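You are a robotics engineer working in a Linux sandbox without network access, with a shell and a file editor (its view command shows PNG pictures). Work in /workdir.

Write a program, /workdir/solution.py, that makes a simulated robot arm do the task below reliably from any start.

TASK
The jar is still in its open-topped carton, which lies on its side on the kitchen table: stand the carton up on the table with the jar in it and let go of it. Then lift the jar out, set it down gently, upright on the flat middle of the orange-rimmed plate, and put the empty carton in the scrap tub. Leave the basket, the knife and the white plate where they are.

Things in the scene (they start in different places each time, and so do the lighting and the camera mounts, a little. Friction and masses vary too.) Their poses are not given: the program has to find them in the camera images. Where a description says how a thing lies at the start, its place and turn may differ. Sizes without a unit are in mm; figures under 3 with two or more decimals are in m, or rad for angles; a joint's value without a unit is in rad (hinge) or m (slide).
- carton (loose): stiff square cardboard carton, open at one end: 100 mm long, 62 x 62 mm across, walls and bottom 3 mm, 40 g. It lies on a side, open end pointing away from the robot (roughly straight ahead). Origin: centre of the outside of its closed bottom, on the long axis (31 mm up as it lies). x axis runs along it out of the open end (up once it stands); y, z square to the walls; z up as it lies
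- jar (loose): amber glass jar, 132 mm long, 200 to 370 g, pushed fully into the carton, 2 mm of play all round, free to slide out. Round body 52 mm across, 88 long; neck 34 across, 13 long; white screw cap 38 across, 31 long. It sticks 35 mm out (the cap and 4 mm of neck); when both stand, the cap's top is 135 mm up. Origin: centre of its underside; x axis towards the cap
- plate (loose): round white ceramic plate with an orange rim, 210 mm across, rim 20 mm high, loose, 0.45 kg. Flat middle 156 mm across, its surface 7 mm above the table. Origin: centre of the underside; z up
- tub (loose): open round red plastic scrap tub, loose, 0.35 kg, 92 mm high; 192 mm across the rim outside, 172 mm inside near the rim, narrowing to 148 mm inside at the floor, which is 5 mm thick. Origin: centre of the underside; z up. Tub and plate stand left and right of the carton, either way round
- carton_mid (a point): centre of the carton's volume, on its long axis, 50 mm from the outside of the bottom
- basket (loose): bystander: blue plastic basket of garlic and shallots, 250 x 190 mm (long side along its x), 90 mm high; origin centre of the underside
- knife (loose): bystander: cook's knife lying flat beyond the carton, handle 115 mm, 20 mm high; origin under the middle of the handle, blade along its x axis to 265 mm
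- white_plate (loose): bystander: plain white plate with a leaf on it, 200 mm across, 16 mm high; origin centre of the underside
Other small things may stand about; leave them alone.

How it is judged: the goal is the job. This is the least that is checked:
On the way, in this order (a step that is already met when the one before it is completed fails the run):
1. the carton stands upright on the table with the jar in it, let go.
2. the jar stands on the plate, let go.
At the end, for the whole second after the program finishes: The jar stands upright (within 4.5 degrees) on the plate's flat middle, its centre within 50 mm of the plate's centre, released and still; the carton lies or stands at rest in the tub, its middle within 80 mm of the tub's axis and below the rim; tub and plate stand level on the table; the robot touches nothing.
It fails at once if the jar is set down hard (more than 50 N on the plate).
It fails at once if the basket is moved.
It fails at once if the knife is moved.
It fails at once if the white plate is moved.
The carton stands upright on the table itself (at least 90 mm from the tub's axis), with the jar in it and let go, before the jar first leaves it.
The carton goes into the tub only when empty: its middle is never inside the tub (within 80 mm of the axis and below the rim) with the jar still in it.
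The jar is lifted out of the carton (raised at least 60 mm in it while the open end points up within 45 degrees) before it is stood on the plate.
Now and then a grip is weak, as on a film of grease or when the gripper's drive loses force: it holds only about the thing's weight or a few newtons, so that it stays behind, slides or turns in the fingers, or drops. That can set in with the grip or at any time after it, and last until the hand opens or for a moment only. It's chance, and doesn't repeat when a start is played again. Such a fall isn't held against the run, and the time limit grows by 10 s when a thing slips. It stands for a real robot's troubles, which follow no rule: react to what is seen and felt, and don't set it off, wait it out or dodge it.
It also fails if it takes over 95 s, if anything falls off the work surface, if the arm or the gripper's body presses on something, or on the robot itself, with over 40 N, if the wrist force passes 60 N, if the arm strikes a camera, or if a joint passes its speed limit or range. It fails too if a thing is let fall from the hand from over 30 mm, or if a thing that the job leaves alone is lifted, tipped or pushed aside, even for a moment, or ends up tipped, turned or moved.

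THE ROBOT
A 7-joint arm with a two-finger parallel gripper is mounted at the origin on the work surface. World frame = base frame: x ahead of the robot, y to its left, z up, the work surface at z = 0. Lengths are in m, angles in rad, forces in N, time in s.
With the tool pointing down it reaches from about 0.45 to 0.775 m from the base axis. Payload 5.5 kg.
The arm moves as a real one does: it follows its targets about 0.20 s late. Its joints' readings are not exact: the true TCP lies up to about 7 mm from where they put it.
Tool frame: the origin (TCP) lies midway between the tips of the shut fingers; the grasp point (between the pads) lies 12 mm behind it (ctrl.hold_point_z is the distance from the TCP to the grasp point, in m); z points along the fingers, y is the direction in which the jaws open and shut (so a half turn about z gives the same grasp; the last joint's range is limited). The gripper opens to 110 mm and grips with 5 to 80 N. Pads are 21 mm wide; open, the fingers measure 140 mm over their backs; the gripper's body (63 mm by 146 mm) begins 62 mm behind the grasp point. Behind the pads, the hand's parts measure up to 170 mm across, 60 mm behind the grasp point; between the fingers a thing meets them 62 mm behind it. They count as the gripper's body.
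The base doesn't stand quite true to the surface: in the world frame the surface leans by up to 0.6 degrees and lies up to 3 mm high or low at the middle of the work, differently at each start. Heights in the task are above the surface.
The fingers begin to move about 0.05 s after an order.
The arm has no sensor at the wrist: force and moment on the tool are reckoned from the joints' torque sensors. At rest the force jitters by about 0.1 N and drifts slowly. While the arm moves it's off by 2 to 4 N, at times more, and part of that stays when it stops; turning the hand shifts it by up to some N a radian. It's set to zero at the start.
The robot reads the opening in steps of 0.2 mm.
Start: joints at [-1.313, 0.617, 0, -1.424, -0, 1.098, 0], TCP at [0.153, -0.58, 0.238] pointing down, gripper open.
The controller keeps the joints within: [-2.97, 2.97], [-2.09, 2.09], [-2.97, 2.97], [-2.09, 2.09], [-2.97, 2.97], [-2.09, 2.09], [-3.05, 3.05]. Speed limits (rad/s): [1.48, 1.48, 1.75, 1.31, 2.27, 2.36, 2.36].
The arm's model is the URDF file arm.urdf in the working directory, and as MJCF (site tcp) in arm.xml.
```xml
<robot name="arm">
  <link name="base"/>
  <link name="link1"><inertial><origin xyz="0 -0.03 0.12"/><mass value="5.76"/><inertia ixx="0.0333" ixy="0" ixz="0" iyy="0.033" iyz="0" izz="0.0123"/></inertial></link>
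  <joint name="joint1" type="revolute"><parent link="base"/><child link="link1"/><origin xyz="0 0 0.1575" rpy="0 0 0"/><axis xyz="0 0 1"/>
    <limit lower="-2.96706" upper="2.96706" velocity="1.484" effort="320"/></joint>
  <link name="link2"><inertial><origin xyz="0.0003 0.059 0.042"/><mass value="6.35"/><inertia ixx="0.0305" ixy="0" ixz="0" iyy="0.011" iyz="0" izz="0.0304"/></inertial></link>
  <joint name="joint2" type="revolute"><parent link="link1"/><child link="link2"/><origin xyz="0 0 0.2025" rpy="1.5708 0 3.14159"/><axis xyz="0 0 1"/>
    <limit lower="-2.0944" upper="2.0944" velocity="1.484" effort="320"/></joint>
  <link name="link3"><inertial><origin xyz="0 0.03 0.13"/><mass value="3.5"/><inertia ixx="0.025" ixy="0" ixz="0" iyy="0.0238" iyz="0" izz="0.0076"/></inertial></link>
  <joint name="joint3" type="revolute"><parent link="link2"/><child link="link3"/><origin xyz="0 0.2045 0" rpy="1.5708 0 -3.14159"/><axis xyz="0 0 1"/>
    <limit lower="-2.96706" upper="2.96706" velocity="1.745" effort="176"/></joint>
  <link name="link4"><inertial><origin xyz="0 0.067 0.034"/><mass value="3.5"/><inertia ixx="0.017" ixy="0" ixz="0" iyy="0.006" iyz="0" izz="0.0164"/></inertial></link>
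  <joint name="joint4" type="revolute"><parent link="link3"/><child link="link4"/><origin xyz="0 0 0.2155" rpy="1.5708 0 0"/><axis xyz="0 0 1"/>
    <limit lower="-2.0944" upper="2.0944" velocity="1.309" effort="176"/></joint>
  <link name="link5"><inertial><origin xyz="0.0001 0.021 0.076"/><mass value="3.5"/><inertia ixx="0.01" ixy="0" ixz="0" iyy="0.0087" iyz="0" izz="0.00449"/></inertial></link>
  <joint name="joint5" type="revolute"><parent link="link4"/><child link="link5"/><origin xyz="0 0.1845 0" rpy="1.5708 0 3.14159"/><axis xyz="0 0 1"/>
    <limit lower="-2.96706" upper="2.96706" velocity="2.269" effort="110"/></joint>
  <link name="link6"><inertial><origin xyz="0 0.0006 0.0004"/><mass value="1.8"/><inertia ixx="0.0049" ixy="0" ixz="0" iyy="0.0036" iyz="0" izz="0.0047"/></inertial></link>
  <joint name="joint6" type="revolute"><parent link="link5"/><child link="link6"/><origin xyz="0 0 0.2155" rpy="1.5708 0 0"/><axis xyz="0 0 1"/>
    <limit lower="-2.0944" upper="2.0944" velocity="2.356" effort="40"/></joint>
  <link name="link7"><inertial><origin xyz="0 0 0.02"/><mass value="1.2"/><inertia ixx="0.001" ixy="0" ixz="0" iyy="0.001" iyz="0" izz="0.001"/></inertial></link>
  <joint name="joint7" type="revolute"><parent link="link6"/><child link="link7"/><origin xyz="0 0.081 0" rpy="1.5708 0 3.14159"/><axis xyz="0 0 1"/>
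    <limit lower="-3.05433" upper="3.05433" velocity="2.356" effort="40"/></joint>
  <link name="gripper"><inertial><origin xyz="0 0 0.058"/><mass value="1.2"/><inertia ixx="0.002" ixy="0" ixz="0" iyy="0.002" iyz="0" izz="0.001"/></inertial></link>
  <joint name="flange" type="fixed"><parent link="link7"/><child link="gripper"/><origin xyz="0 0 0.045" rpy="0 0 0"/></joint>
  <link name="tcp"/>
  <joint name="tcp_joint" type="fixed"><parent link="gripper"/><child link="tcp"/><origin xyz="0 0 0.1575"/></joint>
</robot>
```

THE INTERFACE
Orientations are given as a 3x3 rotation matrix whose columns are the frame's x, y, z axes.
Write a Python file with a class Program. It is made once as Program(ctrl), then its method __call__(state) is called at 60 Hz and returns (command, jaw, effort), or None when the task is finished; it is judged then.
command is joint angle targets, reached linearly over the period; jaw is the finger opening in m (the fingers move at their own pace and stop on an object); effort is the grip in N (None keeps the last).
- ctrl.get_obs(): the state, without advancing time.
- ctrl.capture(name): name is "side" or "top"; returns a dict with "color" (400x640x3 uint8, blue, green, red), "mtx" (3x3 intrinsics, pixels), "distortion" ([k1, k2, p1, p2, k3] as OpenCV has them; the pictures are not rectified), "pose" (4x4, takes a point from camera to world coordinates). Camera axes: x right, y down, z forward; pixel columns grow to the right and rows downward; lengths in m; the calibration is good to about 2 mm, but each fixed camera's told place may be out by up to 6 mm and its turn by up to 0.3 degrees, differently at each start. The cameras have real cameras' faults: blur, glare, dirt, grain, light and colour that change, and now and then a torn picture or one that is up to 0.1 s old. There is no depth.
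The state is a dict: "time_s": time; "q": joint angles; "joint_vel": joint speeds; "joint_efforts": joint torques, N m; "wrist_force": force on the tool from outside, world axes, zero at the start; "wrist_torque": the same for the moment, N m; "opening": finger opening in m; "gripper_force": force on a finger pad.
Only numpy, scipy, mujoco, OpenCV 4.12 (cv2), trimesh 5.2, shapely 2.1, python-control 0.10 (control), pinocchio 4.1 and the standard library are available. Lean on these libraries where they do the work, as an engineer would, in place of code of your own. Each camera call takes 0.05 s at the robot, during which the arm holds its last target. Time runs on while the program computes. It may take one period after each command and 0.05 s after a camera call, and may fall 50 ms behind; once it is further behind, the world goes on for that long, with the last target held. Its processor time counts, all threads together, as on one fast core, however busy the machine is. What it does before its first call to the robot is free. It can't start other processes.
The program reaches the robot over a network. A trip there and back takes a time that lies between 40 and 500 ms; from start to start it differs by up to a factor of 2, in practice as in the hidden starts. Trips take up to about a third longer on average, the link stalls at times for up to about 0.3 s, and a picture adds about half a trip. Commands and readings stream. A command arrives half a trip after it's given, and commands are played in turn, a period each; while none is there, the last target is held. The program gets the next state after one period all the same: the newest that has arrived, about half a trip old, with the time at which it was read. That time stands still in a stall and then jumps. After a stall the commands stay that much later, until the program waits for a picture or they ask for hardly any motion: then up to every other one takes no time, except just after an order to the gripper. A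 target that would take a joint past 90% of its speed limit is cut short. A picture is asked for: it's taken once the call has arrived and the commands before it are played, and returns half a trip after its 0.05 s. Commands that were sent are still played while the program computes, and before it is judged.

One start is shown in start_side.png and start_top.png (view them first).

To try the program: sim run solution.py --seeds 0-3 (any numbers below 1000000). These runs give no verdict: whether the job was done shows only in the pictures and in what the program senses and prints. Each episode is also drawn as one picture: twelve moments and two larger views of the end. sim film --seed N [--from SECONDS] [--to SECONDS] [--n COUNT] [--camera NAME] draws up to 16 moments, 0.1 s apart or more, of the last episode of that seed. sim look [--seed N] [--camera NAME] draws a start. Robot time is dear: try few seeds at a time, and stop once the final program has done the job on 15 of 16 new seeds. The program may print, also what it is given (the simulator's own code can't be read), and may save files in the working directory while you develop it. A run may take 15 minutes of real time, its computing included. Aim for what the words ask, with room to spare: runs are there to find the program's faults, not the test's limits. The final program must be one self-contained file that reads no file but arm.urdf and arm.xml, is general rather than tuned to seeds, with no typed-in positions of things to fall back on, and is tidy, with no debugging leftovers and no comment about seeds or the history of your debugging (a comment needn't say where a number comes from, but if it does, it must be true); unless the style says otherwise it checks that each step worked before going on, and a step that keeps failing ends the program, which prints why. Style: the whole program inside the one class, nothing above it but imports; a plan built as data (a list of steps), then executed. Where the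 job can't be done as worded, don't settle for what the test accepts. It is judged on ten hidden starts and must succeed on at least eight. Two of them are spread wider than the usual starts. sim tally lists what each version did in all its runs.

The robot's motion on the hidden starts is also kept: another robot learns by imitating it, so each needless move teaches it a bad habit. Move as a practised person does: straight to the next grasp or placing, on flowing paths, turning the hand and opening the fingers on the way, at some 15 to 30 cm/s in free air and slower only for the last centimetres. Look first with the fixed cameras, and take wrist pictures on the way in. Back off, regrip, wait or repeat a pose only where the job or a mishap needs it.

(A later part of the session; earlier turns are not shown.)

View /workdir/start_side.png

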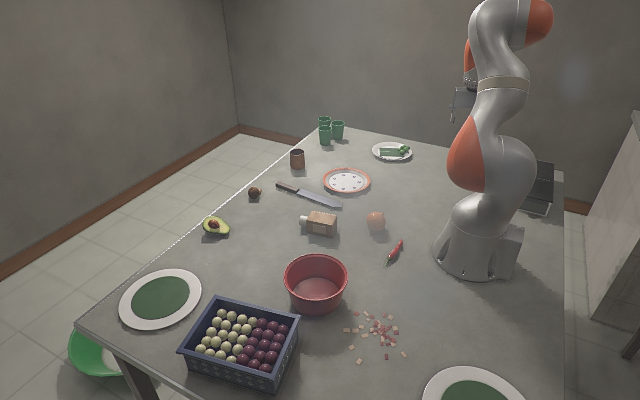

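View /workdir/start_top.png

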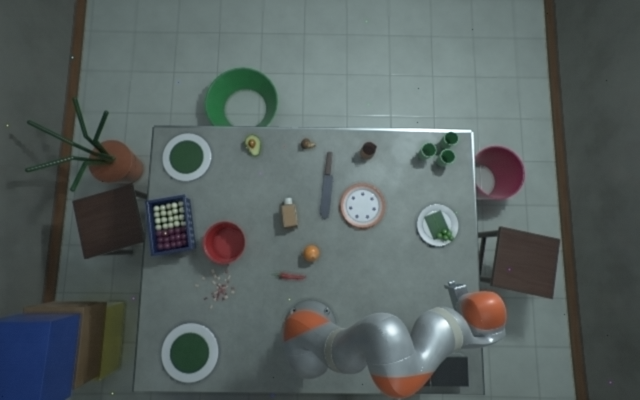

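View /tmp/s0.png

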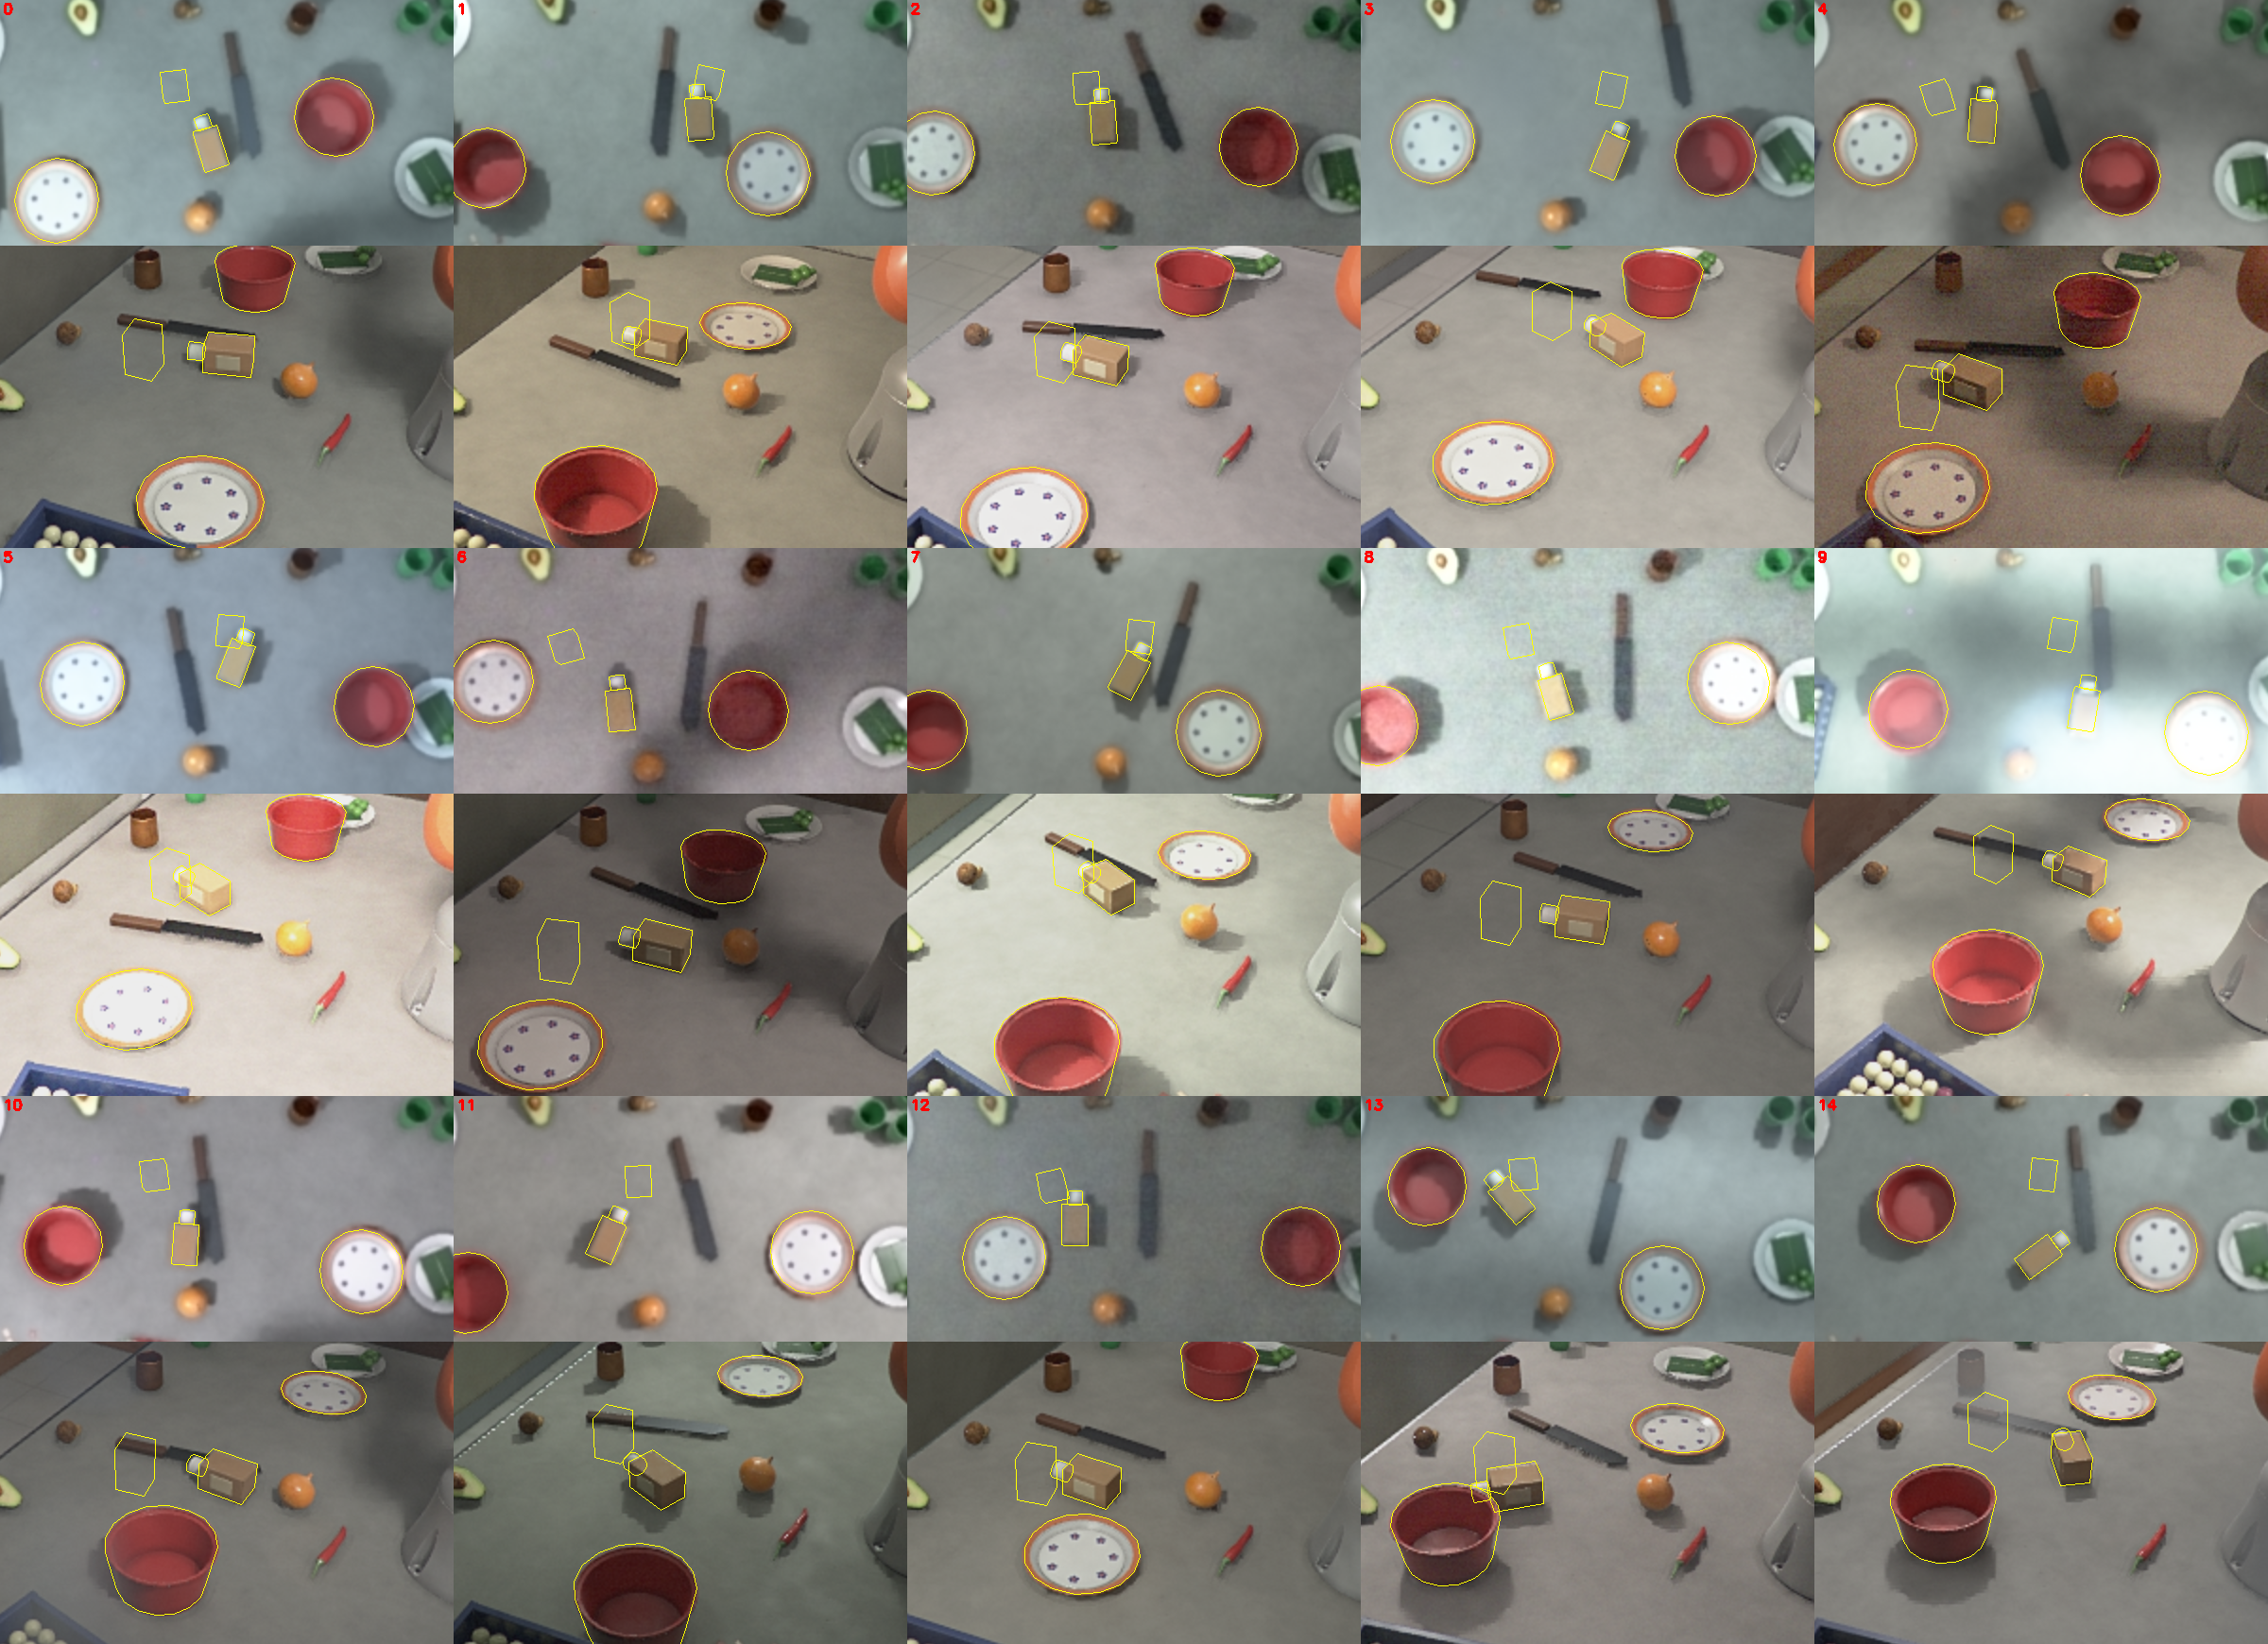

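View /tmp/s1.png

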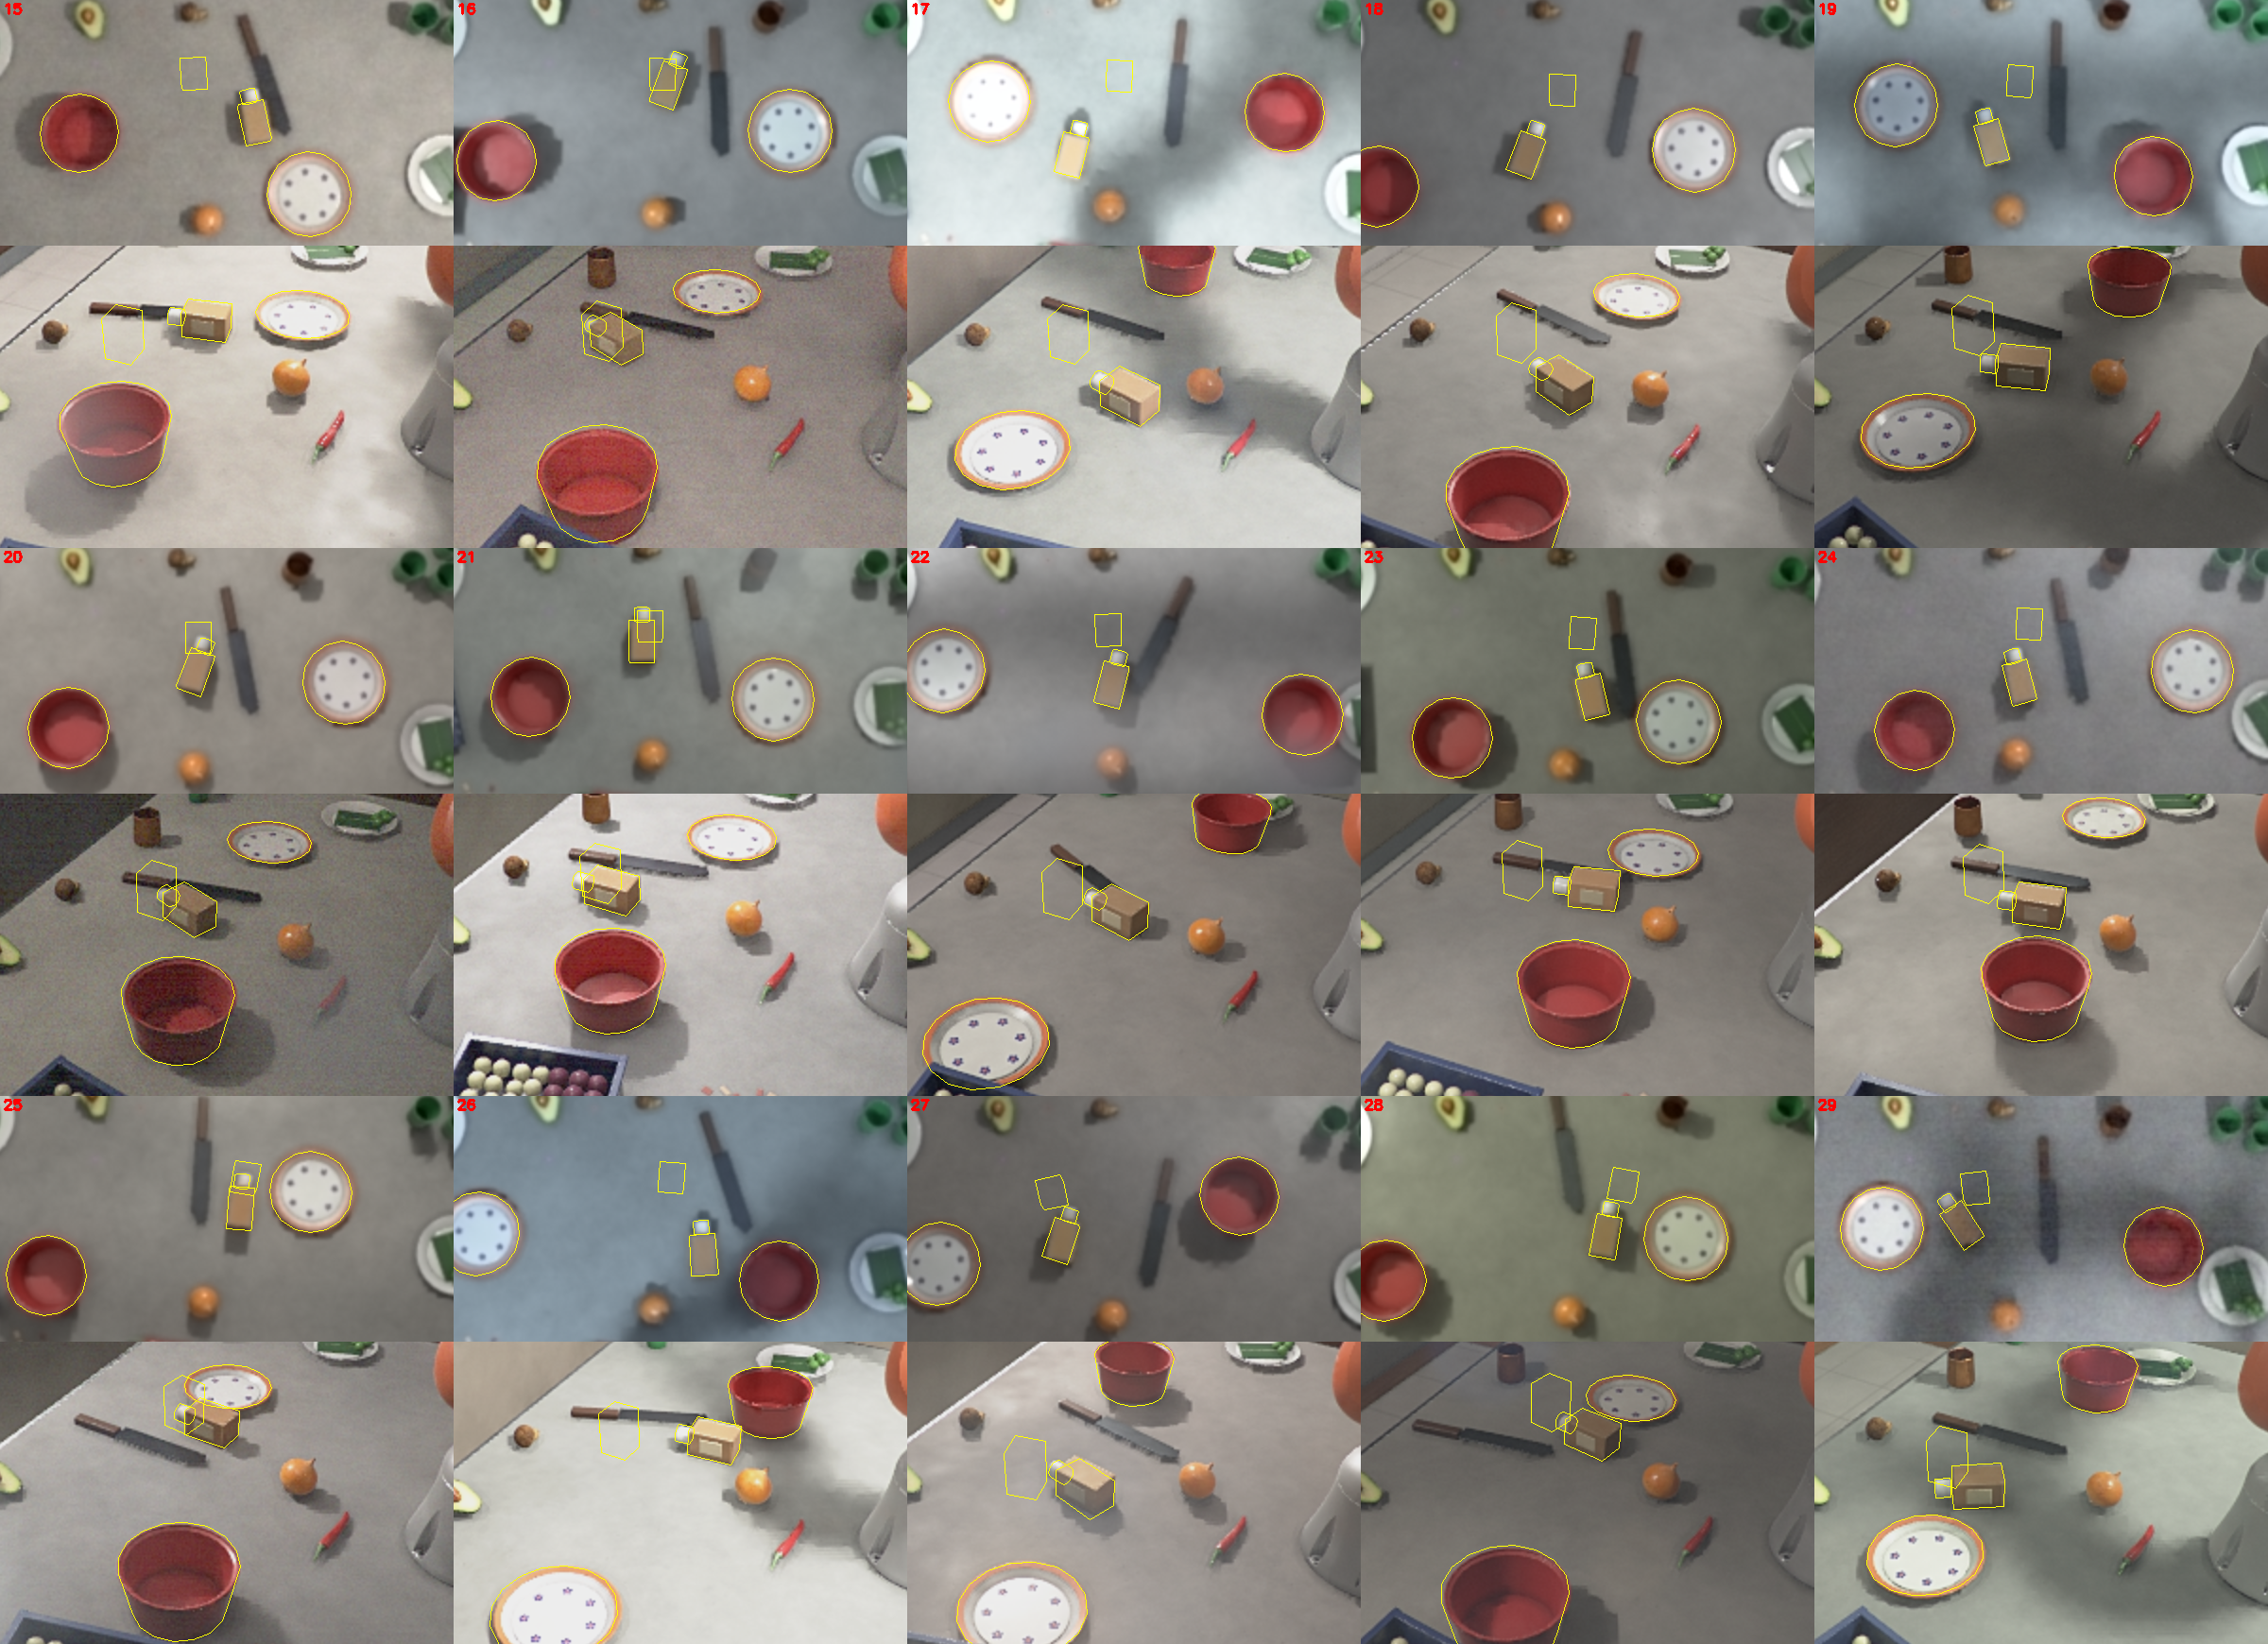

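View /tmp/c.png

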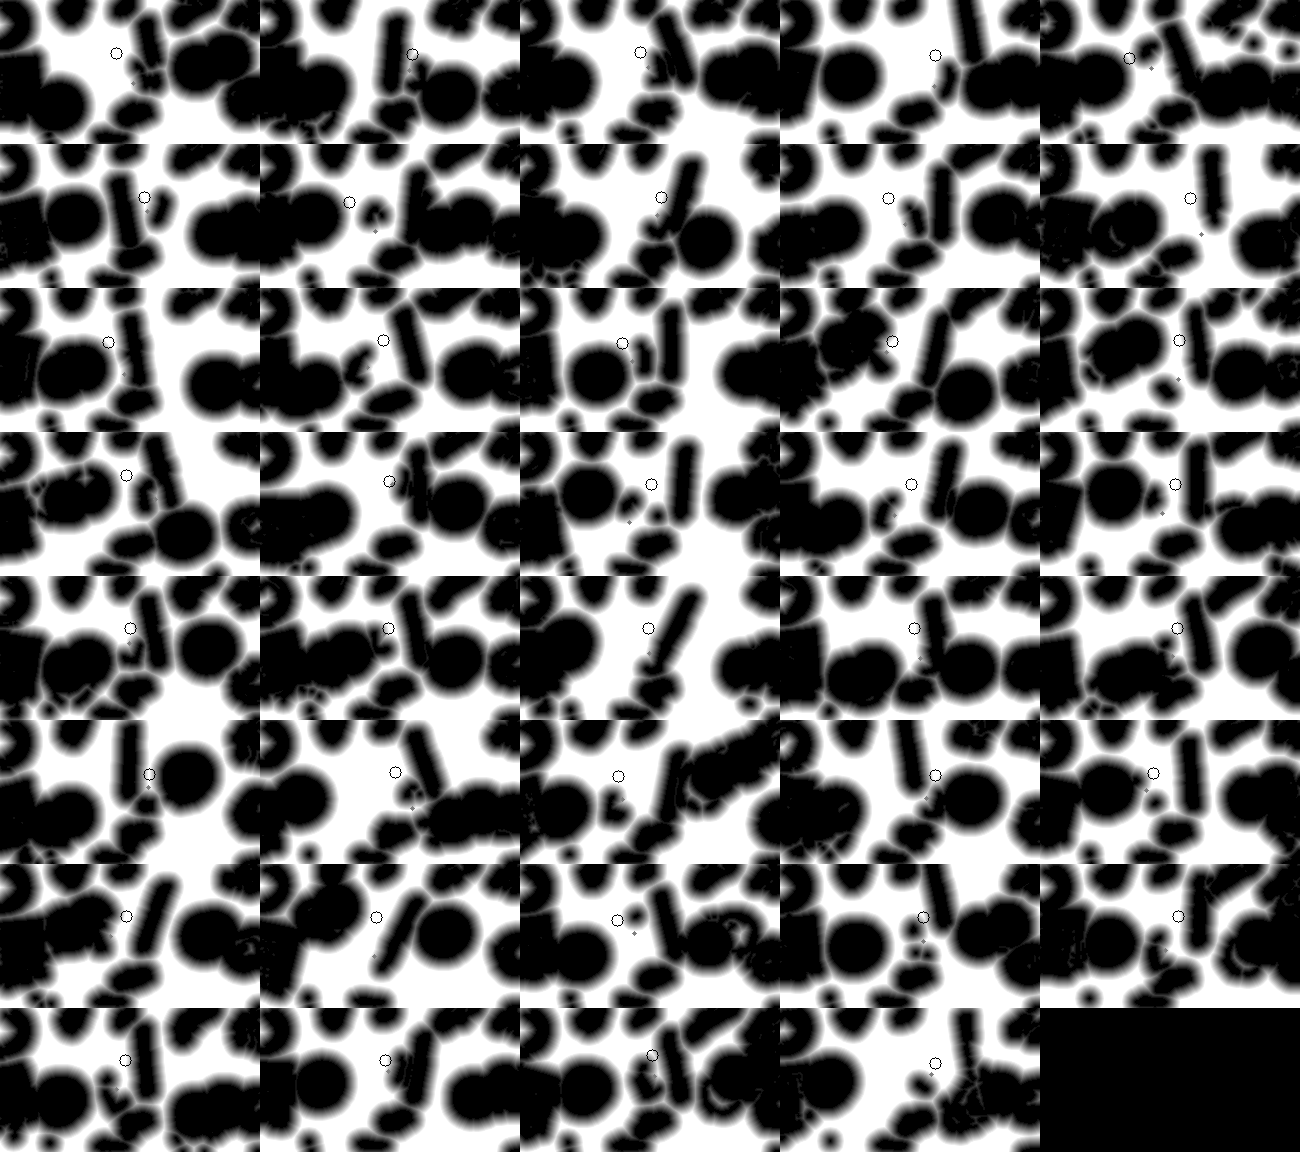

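```bash
cd /workdir; PYTHONPATH=dev python - <<'E'
from ed import R
import ed
def between(a,b,new):
    s=ed.s; i=s.index(a); j=s.index(b,i); R(s[i:j],new)
R('fits[-1][1][:2]) > 0.03:','fits[-1][1][:2]) > 0.04:')
R('# the tub may hide part of the carton, and nothing else on the plate counts','# the tub may hide part of the carton')
R('height=0.040, along=0.072','height=0.042, along=0.072')
R('''        if self._agreement(cap, seen) < 0.2 or np.linalg.norm(seen[:2] - felt) > 0.018:
            self._look()
            lever = self.grip.along - self.MIDDLE
            starts = [np.r_[felt - lever * np.cos(pitch) * ahead, heading, pitch] for pitch in (0.3, 0.9, 1.5)]
            seen, _ = max((self._fit(shape, start, (0, 1, 3)) for start in starts), key=lambda fit: fit[1])
            if abs(seen[3] - self.UP) > 0.25:
                yield from self._level_out(seen[3], side)
                raise self.Mishap(f"the {name} turned in the fingers, to {np.degrees(seen[3]):.0f} degrees")
''','''        if self._agreement(cap, seen) < 0.4 or np.linalg.norm(seen[:2] - felt) > 0.018:
            self._look()
            seen, score = self._fit(shape, np.r_[felt, heading, self.UP], (0, 1))
            lever = self.grip.along - self.MIDDLE
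            starts = [np.r_[felt - lever * np.cos(pitch) * ahead, heading, pitch] for pitch in (0.2, 0.7, 1.2, 1.9)]
            slanted, best = max((self._fit(shape, start, (0, 1, 3)) for start in starts), key=lambda fit: fit[1])
            if abs(slanted[3] - self.UP) > 0.3 and best > score + self.LEAST_SCORE / 2:
                yield from self._level_out(slanted[3], side)
                raise self.Mishap(f"the {name} turned in the fingers, to {np.degrees(slanted[3]):.0f} degrees")
            if score < self.LEAST_SCORE / 2 or np.linalg.norm(seen[:2] - felt) > 0.025:
                yield from self._release()
                raise self.Mishap(f"the {name} is not seen upright between the fingers")
''')
R('cap_shows < 0.4','cap_shows < 0.6'); R('cap_shows > 0:','cap_shows > 0.2:')
R('''(0, 1))[0]) > -0.2''','''(0, 1))[0]) > 0.22''')
R('''            self._look()
            carton = self._find_carton()
''','''            self._look()
            plate, match = self._peak(self._ring_match(), self._distance(self.plate) < 0.05)
            if match > 1:    # a falling jar may have nudged it
                self.plate = plate
            carton = self._find_carton()
''')
R('''        tub, score = self._fit(self.shapes["tub"], np.r_[point, 0, self.UP], (0, 1))
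        plate, match = self._peak(self._ring_match(tub), in_reach & (self._distance(tub) > 0.18))
        if score < 0.01 or match < 0.5:
            raise self.Mishap("the tub or the plate is not seen")
        self.tub, self.plate = tub[:2], plate
''','''        tub, score = self._fit(self.shapes["tub"], np.r_[point, 0, self.UP], (0, 1))
        self.tub = tub[:2]
        self.plate, match = self._peak(self._ring_match(), in_reach & (self._distance(tub) > 0.18))
        if score < 0.01 or match < 0.7:
            raise self.Mishap("the tub or the plate is not seen")
''')
R('def _ring_match(self, tub)','def _ring_match(self)')
R('self.shapes["tub"], tub, 5)','self.shapes["tub"], np.r_[self.tub, 0, self.UP], 5)')
R('''self._score(self.shapes["carton"], self.place["carton"]) > self.LEAST_SCORE,''','''self._overlap(self.shapes["carton"], self.place["carton"])[0] > self.LEAST_SCORE,''')
R('def _overlap(self, shape, place, views):','def _overlap(self, shape, place, views=None):')
E
sed -i 's/_ring_match(tub)/_ring_match()/' dev/starts.py
cat > dev/replay.py <<'E'
from off import *
for f in sorted(glob.glob('data/run_*.pkl')):
    log,pics=pickle.load(open(f,'rb'))
    if len(pics)<3 or (len(sys.argv)>1 and not any(a in f for a in sys.argv[1:])): continue
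    o={n:d for n,d,_,_ in pics[:2]};p=mk(o);p.q=Q0;p._find_at_start();print(f[-12:-4],'plate',p.plate,'tub',p.tub)
    seen=set();k=2
    while k<len(pics):
        n,d,i,q=pics[k];pair=k+1<len(pics) and pics[k+1][0]=='side'
        o.update({n:d for n,d,_,_ in pics[k:k+1+pair]});k+=1+pair;p.q=q;tag=log[i][2];pose=p._hand_pose(q,np.arctan2(*p._forward(q)[0][1::-1]))
        if i in seen or not(tag or 0): continue
        seen.add(i);t=log[i][0]['time_s'];s='  %5.1f %-10s'%(t,tag[:10])
        if abs(pose[4])>.5:
            p._look('top');cap=p.shapes['packed carton'][1:];felt=pose[:2]+np.sign(pose[4])*.01*p._unit(pose[3]);a,_=p._fit(cap,np.r_[felt,0,p.UP],(0,1));print(s,'cap %.2f'%p._agreement(cap,a),(a[:2]-felt)*1e3);continue
        if not pair: continue
        p._look();p.place['jar']=np.r_[p.plate,0,p.UP];b=p.shapes['jar'][:1]
        s+=' onplate %.2f intub %3.0f'%(p._agreement(b,p._fit(b,p.place['jar'],(0,1))[0]),1e4*p._overlap(p.shapes['carton'],np.r_[p.tub,0,p.UP])[0])
        c,sc=p._locate('carton');s+=' carton %s %3.0f'%(c.round(2),sc*1e4)
        if pose[2]>.15 and np.linalg.norm(pose[:2]-p.tub)>.03:
            ag=p._agreement;last=[]
            p._agreement=lambda *a:(last.append(ag(*a)),last[-1])[1];lc=p._locate;p._locate=lambda *a:(last.append(lc(*a)),last[-1])[1]
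            try: j=p._find_jar(c);s+=' jar %s %s'%(j[0].round(2),j[1])
            except p.Mishap: s+=' NOJAR'
            s+=' cap %.2f loose %.0f'%(last[-2],last[-1][1]*1e4);del p._agreement,p._locate
        print(s)
E
python dev/replay.py
```

```text
69781804 plate [0.525 0.31 ] tub [ 0.479 -0.377]
    8.8 open       cap 0.95 [-2.916 -0.508]
   15.5 touch      onplate 0.62 intub   0 carton [ 0.61 -0.18 -0.29  1.57]  94 jar [0.54 0.29 3.72 1.57] False cap 0.03 loose 24
   18.7 tocarton   onplate 0.66 intub   0 carton [ 0.61 -0.18 -0.28  1.57]  96
   22.1 close      onplate 0.51 intub   0 carton [ 0.61 -0.18 -0.12  1.57]  57
   29.9 open       onplate 0.51 intub  59 carton [ 0.51 -0.47  0.34  0.  ]  51
49054333 plate [0.535 0.29 ] tub [ 0.462 -0.421]
    9.8 open       cap 0.93 [-2.693  0.009]
   19.6 carry      onplate 0.63 intub   0 carton [ 0.63 -0.11 -0.16  1.57]  91 jar [0.58 0.16 0.23 0.  ] False cap 0.03 loose 66
49054348 plate [0.545 0.39 ] tub [ 0.478 -0.245]
    9.2 open       cap 0.89 [-2.528 -4.618]
   19.6 carry      onplate 0.76 intub   2 carton [0.63 0.07 0.09 1.57]  85 jar [0.61 0.22 0.38 0.  ] False cap 0.03 loose 87
49071166 plate [0.515 0.36 ] tub [ 0.44  -0.249]
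    9.7 open       cap 0.91 [-6.743 -1.399]
   20.2 carry      onplate 0.81 intub  13 carton [0.63 0.09 0.17 1.57]  63 jar [0.59 0.22 0.32 0.  ] False cap 0.04 loose 87
99644130 plate [0.38  0.365] tub [ 0.566 -0.321]
    7.3 release    cap 0.92 [-9.203  9.044]
   12.8 grasp_from onplate 0.72 intub   0 carton [0.64 0.11 0.19 1.57]  71
   20.4 check_cart onplate 0.55 intub  57 carton [ 0.6  -0.41  1.34  0.  ]  52
99710611 plate [0.495 0.43 ] tub [ 0.516 -0.374]
    7.3 release    cap 0.87 [6.13  4.676]
   13.4 grasp_from onplate 0.67 intub   0 carton [0.66 0.07 0.04 1.57]  35
   22.0 check_cart onplate 0.58 intub  67 carton [ 0.54 -0.46  0.37  0.  ]  56
99731906 plate [ 0.43  -0.275] tub [0.424 0.413]
    7.3 release    cap 0.86 [-0.407 -5.075]
   13.3 grasp_from onplate 0.86 intub   1 carton [ 0.65 -0.11 -0.13  1.57]  82
   21.5 survey     onplate 0.57 intub  89 carton [ 0.44  0.39 -0.32  1.57]  67
   24.2 survey     onplate 0.57 intub 130 carton [0.42 0.41 0.84 1.57]  92 jar [ 0.43 -0.28  1.57  1.57] False cap 0.03 loose 35
   26.7 survey     onplate 0.83 intub 127 carton [0.42 0.41 0.83 1.57]  90 jar [ 0.43 -0.29  3.49  1.57] False cap 0.03 loose 40
   29.2 survey     onplate 0.58 intub 126 carton [0.42 0.41 0.86 1.57]  90 jar [ 0.43 -0.28  1.53  1.57] False cap 0.03 loose 35
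   31.0 survey     onplate 0.58 intub 127 carton [0.42 0.41 0.84 1.57]  90 jar [ 0.43 -0.28  1.63  1.57] False cap 0.03 loose 35
99828090 plate [0.525 0.31 ] tub [ 0.479 -0.377]
    6.9 release    cap 0.91 [-3.336  2.708]
   12.8 grasp_from onplate 0.68 intub   0 carton [ 0.64 -0.1  -0.17  1.57]  91
   20.9 check_cart onplate 0.51 intub  59 carton [ 0.51 -0.47  0.34  0.  ]  53
50898789 plate [ 0.425 -0.265] tub [0.408 0.439]
    8.5 survey     onplate 0.56 intub   0 carton [ 0.6  -0.05  2.87  0.  ] 118 jar [ 0.62 -0.05  6.01  0.  ] True cap 0.58 loose 5
   11.4 survey     onplate 0.01 intub   0 carton [ 0.6  -0.05  2.87  0.  ] 117 jar [ 0.62 -0.05  6.01  0.  ] True cap 0.59 loose 6
   13.1 survey     onplate 0.01 intub   0 carton [ 0.6  -0.05  2.87  0.  ] 118 jar [ 0.62 -0.05  6.01  0.  ] True cap 0.59 loose 5
   14.5 survey     onplate 0.01 intub   0 carton [ 0.6  -0.05  2.89  0.  ] 117 jar [ 0.62 -0.05  6.03  0.  ] True cap 0.61 loose 6
50962630 plate [ 0.43  -0.275] tub [0.424 0.413]
    8.3 survey     onplate 0.03 intub   1 carton [ 0.6  -0.1  -0.03  0.  ] 102 jar [ 0.61 -0.1  -0.03  0.  ] True cap 0.61 loose 10
   10.9 survey     onplate 0.01 intub   2 carton [ 0.6  -0.1  -0.03  0.  ] 104 jar [ 0.61 -0.1  -0.03  0.  ] True cap 0.62 loose 4
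   12.3 survey     onplate 0.01 intub   2 carton [ 0.6  -0.1  -0.03  0.  ] 104 jar [ 0.61 -0.1  -0.03  0.  ] True cap 0.62 loose 6
   13.9 survey     onplate 0.01 intub   0 carton [ 0.6  -0.1  -0.02  0.  ] 103 jar [ 0.61 -0.1  -0.02  0.  ] True cap 0.62 loose 4
51165035 plate [ 0.45 -0.37] tub [0.543 0.446]
    8.9 grasp_to_t onplate 0.06 intub   0 carton [ 0.6  -0.06  0.18  0.  ] 102 jar [ 0.61 -0.06  0.18  0.  ] True cap 0.75 loose -11
   15.7 release    cap 0.89 [-3.689 -6.195]
   21.2 grasp_from onplate 0.10 intub   0 carton [ 0.64 -0.08 -0.02  1.57]  53 jar [ 0.65 -0.09 -0.02  1.57] True cap 0.82 loose -11
   28.2 grasp_from onplate 0.75 intub   9 carton [ 0.65 -0.08 -0.14  1.57]  69
   36.8 grasp_from onplate 0.75 intub   0 carton [0.66 0.15 0.2  1.57]  76 jar [ 0.47 -0.42  1.88  0.  ] False cap 0.03 loose 30
   45.3 check_cart onplate 0.54 intub  80 carton [0.56 0.43 0.22 1.57]  54
16629809 plate [ 0.425 -0.265] tub [0.408 0.439]
    9.1 survey     onplate 0.56 intub   0 carton [ 0.64 -0.06  2.85  0.  ] 118 jar [ 0.66 -0.06  5.99  0.  ] True cap 0.51 loose 7
   11.8 survey     onplate 0.01 intub   0 carton [ 0.64 -0.05  2.85  0.  ] 117 jar [ 0.66 -0.06  5.99  0.  ] True cap 0.53 loose 6
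   13.3 survey     onplate 0.02 intub   0 carton [ 0.64 -0.05  2.85  0.  ] 118 jar [ 0.66 -0.06  5.99  0.  ] True cap 0.53 loose 6
   14.7 survey     onplate 0.01 intub   0 carton [ 0.64 -0.05  2.84  0.  ] 117 jar [ 0.66 -0.06  5.98  0.  ] True cap 0.51 loose 6
16756923 plate [ 0.535 -0.42 ] tub [0.449 0.446]
    9.5 grasp_to_t onplate 0.11 intub   0 carton [0.63 0.09 0.18 0.  ] 108 jar [0.65 0.09 0.18 0.  ] True cap 0.57 loose -12
   16.0 release    cap 0.83 [3.689 6.195]
   23.9 survey     onplate 0.70 intub   0 carton [0.65 0.12 0.16 1.57]  85 jar [ 0.36 -0.19  1.53  0.  ] False cap 0.03 loose 70
   27.1 survey     onplate 0.73 intub   0 carton [0.65 0.12 0.16 1.57]  79 jar [ 0.31 -0.19  1.54  0.  ] False cap 0.03 loose 73
   28.9 survey     onplate 0.73 intub   0 carton [0.65 0.12 0.21 1.57]  81 jar [ 0.31 -0.19  1.52  0.  ] False cap 0.03 loose 73
   30.7 grasp_to_t onplate 0.73 intub   0 carton [0.65 0.12 0.17 1.57]  78 jar [ 0.31 -0.19  1.54  0.  ] False cap 0.03 loose 73
16779450 plate [ 0.43  -0.275] tub [0.424 0.413]
    8.9 grasp_to_t onplate 0.04 intub   2 carton [ 0.65 -0.1   0.15  0.  ] 108 jar [ 0.67 -0.1   0.15  0.  ] True cap 0.63 loose 12
   15.8 release    cap 0.82 [-0.991 -5.642]
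   21.1 grasp_from onplate 0.84 intub   1 carton [ 0.69 -0.1  -0.09  1.57]  84
   29.3 check_cart onplate 0.57 intub  87 carton [0.43 0.39 0.04 1.57]  67
16873361 plate [ 0.425 -0.42 ] tub [0.469 0.318]
    9.7 grasp_to_t onplate 0.16 intub   0 carton [0.63 0.11 0.18 0.  ] 103 jar [0.63 0.11 0.18 0.  ] True cap 0.66 loose -4
   17.5 release    cap 0.92 [-7.29   2.217]
   25.1 survey     onplate 0.09 intub   0 carton [0.64 0.14 0.22 1.57]  82 jar [ 0.85 -0.48  1.15  0.  ] False cap 0.03 loose 53
   27.9 survey     onplate 0.10 intub   0 carton [0.64 0.14 0.23 1.57]  82 NOJAR cap 0.03 loose -19
   29.6 survey     onplate 0.09 intub   0 carton [0.64 0.14 0.2  1.57]  82 NOJAR cap 0.03 loose -19
   31.0 survey     onplate 0.09 intub   0 carton [0.64 0.14 0.21 1.57]  83 NOJAR cap 0.03 loose -19
17896396 plate [ 0.425 -0.265] tub [0.408 0.439]
    9.1 grasp_to_t onplate 0.56 intub   0 carton [ 0.64 -0.06  2.7   0.  ] 117 jar [ 0.66 -0.07  5.84  0.  ] True cap 0.56 loose 7
   15.6 release    cap 0.68 [ 0.393 -1.284]
   23.4 grasp_to_t onplate 0.64 intub   0 carton [ 0.66 -0.05 -0.06  1.57]  87 jar [ 0.42 -0.28  3.8   0.  ] False cap 0.03 loose 74
   34.0 check_upri cap 0.77 [19.206 63.552]
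   39.4 grasp_to_t onplate 0.13 intub   0 carton [ 0.66 -0.05 -0.04  1.57]  87 jar [ 0.61 -0.25  2.6   0.  ] False cap 0.03 loose 79
   49.2 release    cap 0.82 [0. 0.]
   54.6 grasp_from onplate 0.77 intub   0 carton [ 0.66 -0.05 -0.06  1.57]  86
   64.1 grasp_from onplate 0.63 intub   0 carton [0.61 0.38 1.31 0.  ] 109 jar [ 0.45 -0.29  1.89  0.  ] False cap 0.08 loose 38
   73.1 check_cart onplate 0.58 intub 100 carton [ 0.41  0.42 -0.35  1.57]  77
17905647 plate [ 0.425 -0.42 ] tub [0.469 0.318]
    9.7 grasp_to_t onplate 0.16 intub   0 carton [ 0.61  0.1  -0.1   0.  ] 103 jar [ 0.62  0.1  -0.1   0.  ] True cap 0.64 loose -4
   16.9 release    cap 0.93 [-4.46  2.83]
   24.7 grasp_to_t onplate 0.69 intub   0 carton [0.64 0.14 0.18 1.57]  82 jar [ 0.59 -0.2   4.34  0.  ] False cap 0.03 loose 87
   34.1 release    cap 0.96 [-9.39   4.934]
   39.7 grasp_from onplate 0.66 intub   0 carton [0.64 0.14 0.19 1.57]  84
   49.2 survey     onplate 0.54 intub  83 carton [0.44 0.35 0.61 1.57]  71 jar [ 0.43 -0.45  1.8   0.  ] False cap 0.03 loose 34
18150815 plate [ 0.535 -0.42 ] tub [0.449 0.446]
    9.3 grasp_to_t onplate 0.11 intub   0 carton [0.62 0.08 0.27 0.  ] 101 jar [0.64 0.09 0.27 0.  ] True cap 0.53 loose -11
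   15.8 release    cap 0.81 [3.358 9.629]
   21.2 survey     onplate 0.10 intub   0 carton [0.64 0.14 0.83 1.57]  41 jar [0.65 0.13 0.83 1.57] True cap 0.80 loose 6
   23.7 survey     onplate 0.01 intub   0 carton [0.65 0.13 0.19 1.57]  53 jar [0.65 0.13 0.19 1.57] True cap 0.81 loose 3
   25.7 survey     onplate 0.01 intub   0 carton [0.65 0.13 0.17 1.57]  51 jar [0.65 0.13 0.17 1.57] True cap 0.81 loose 2
   27.0 survey     onplate 0.01 intub   0 carton [0.65 0.13 0.17 1.57]  49 jar [0.65 0.13 0.17 1.57] True cap 0.80 loose 2
18251248 plate [ 0.405 -0.47 ] tub [0.464 0.267]
    0.0 survey     onplate 0.07 intub   0 carton [ 0.46 -0.16  2.95  0.  ]  23 jar [ 0.46 -0.16  6.09  0.  ] True cap 0.41 loose -11
    2.1 survey     onplate 0.07 intub   0 carton [ 0.46 -0.16  2.91  0.  ]  38 jar [ 0.46 -0.16  6.06  0.  ] True cap 0.37 loose -13
    3.5 survey     onplate 0.03 intub   0 carton [ 0.46 -0.16 -0.11  0.  ]  49 jar [ 0.46 -0.16 -0.11  0.  ] True cap 0.44 loose 5
```

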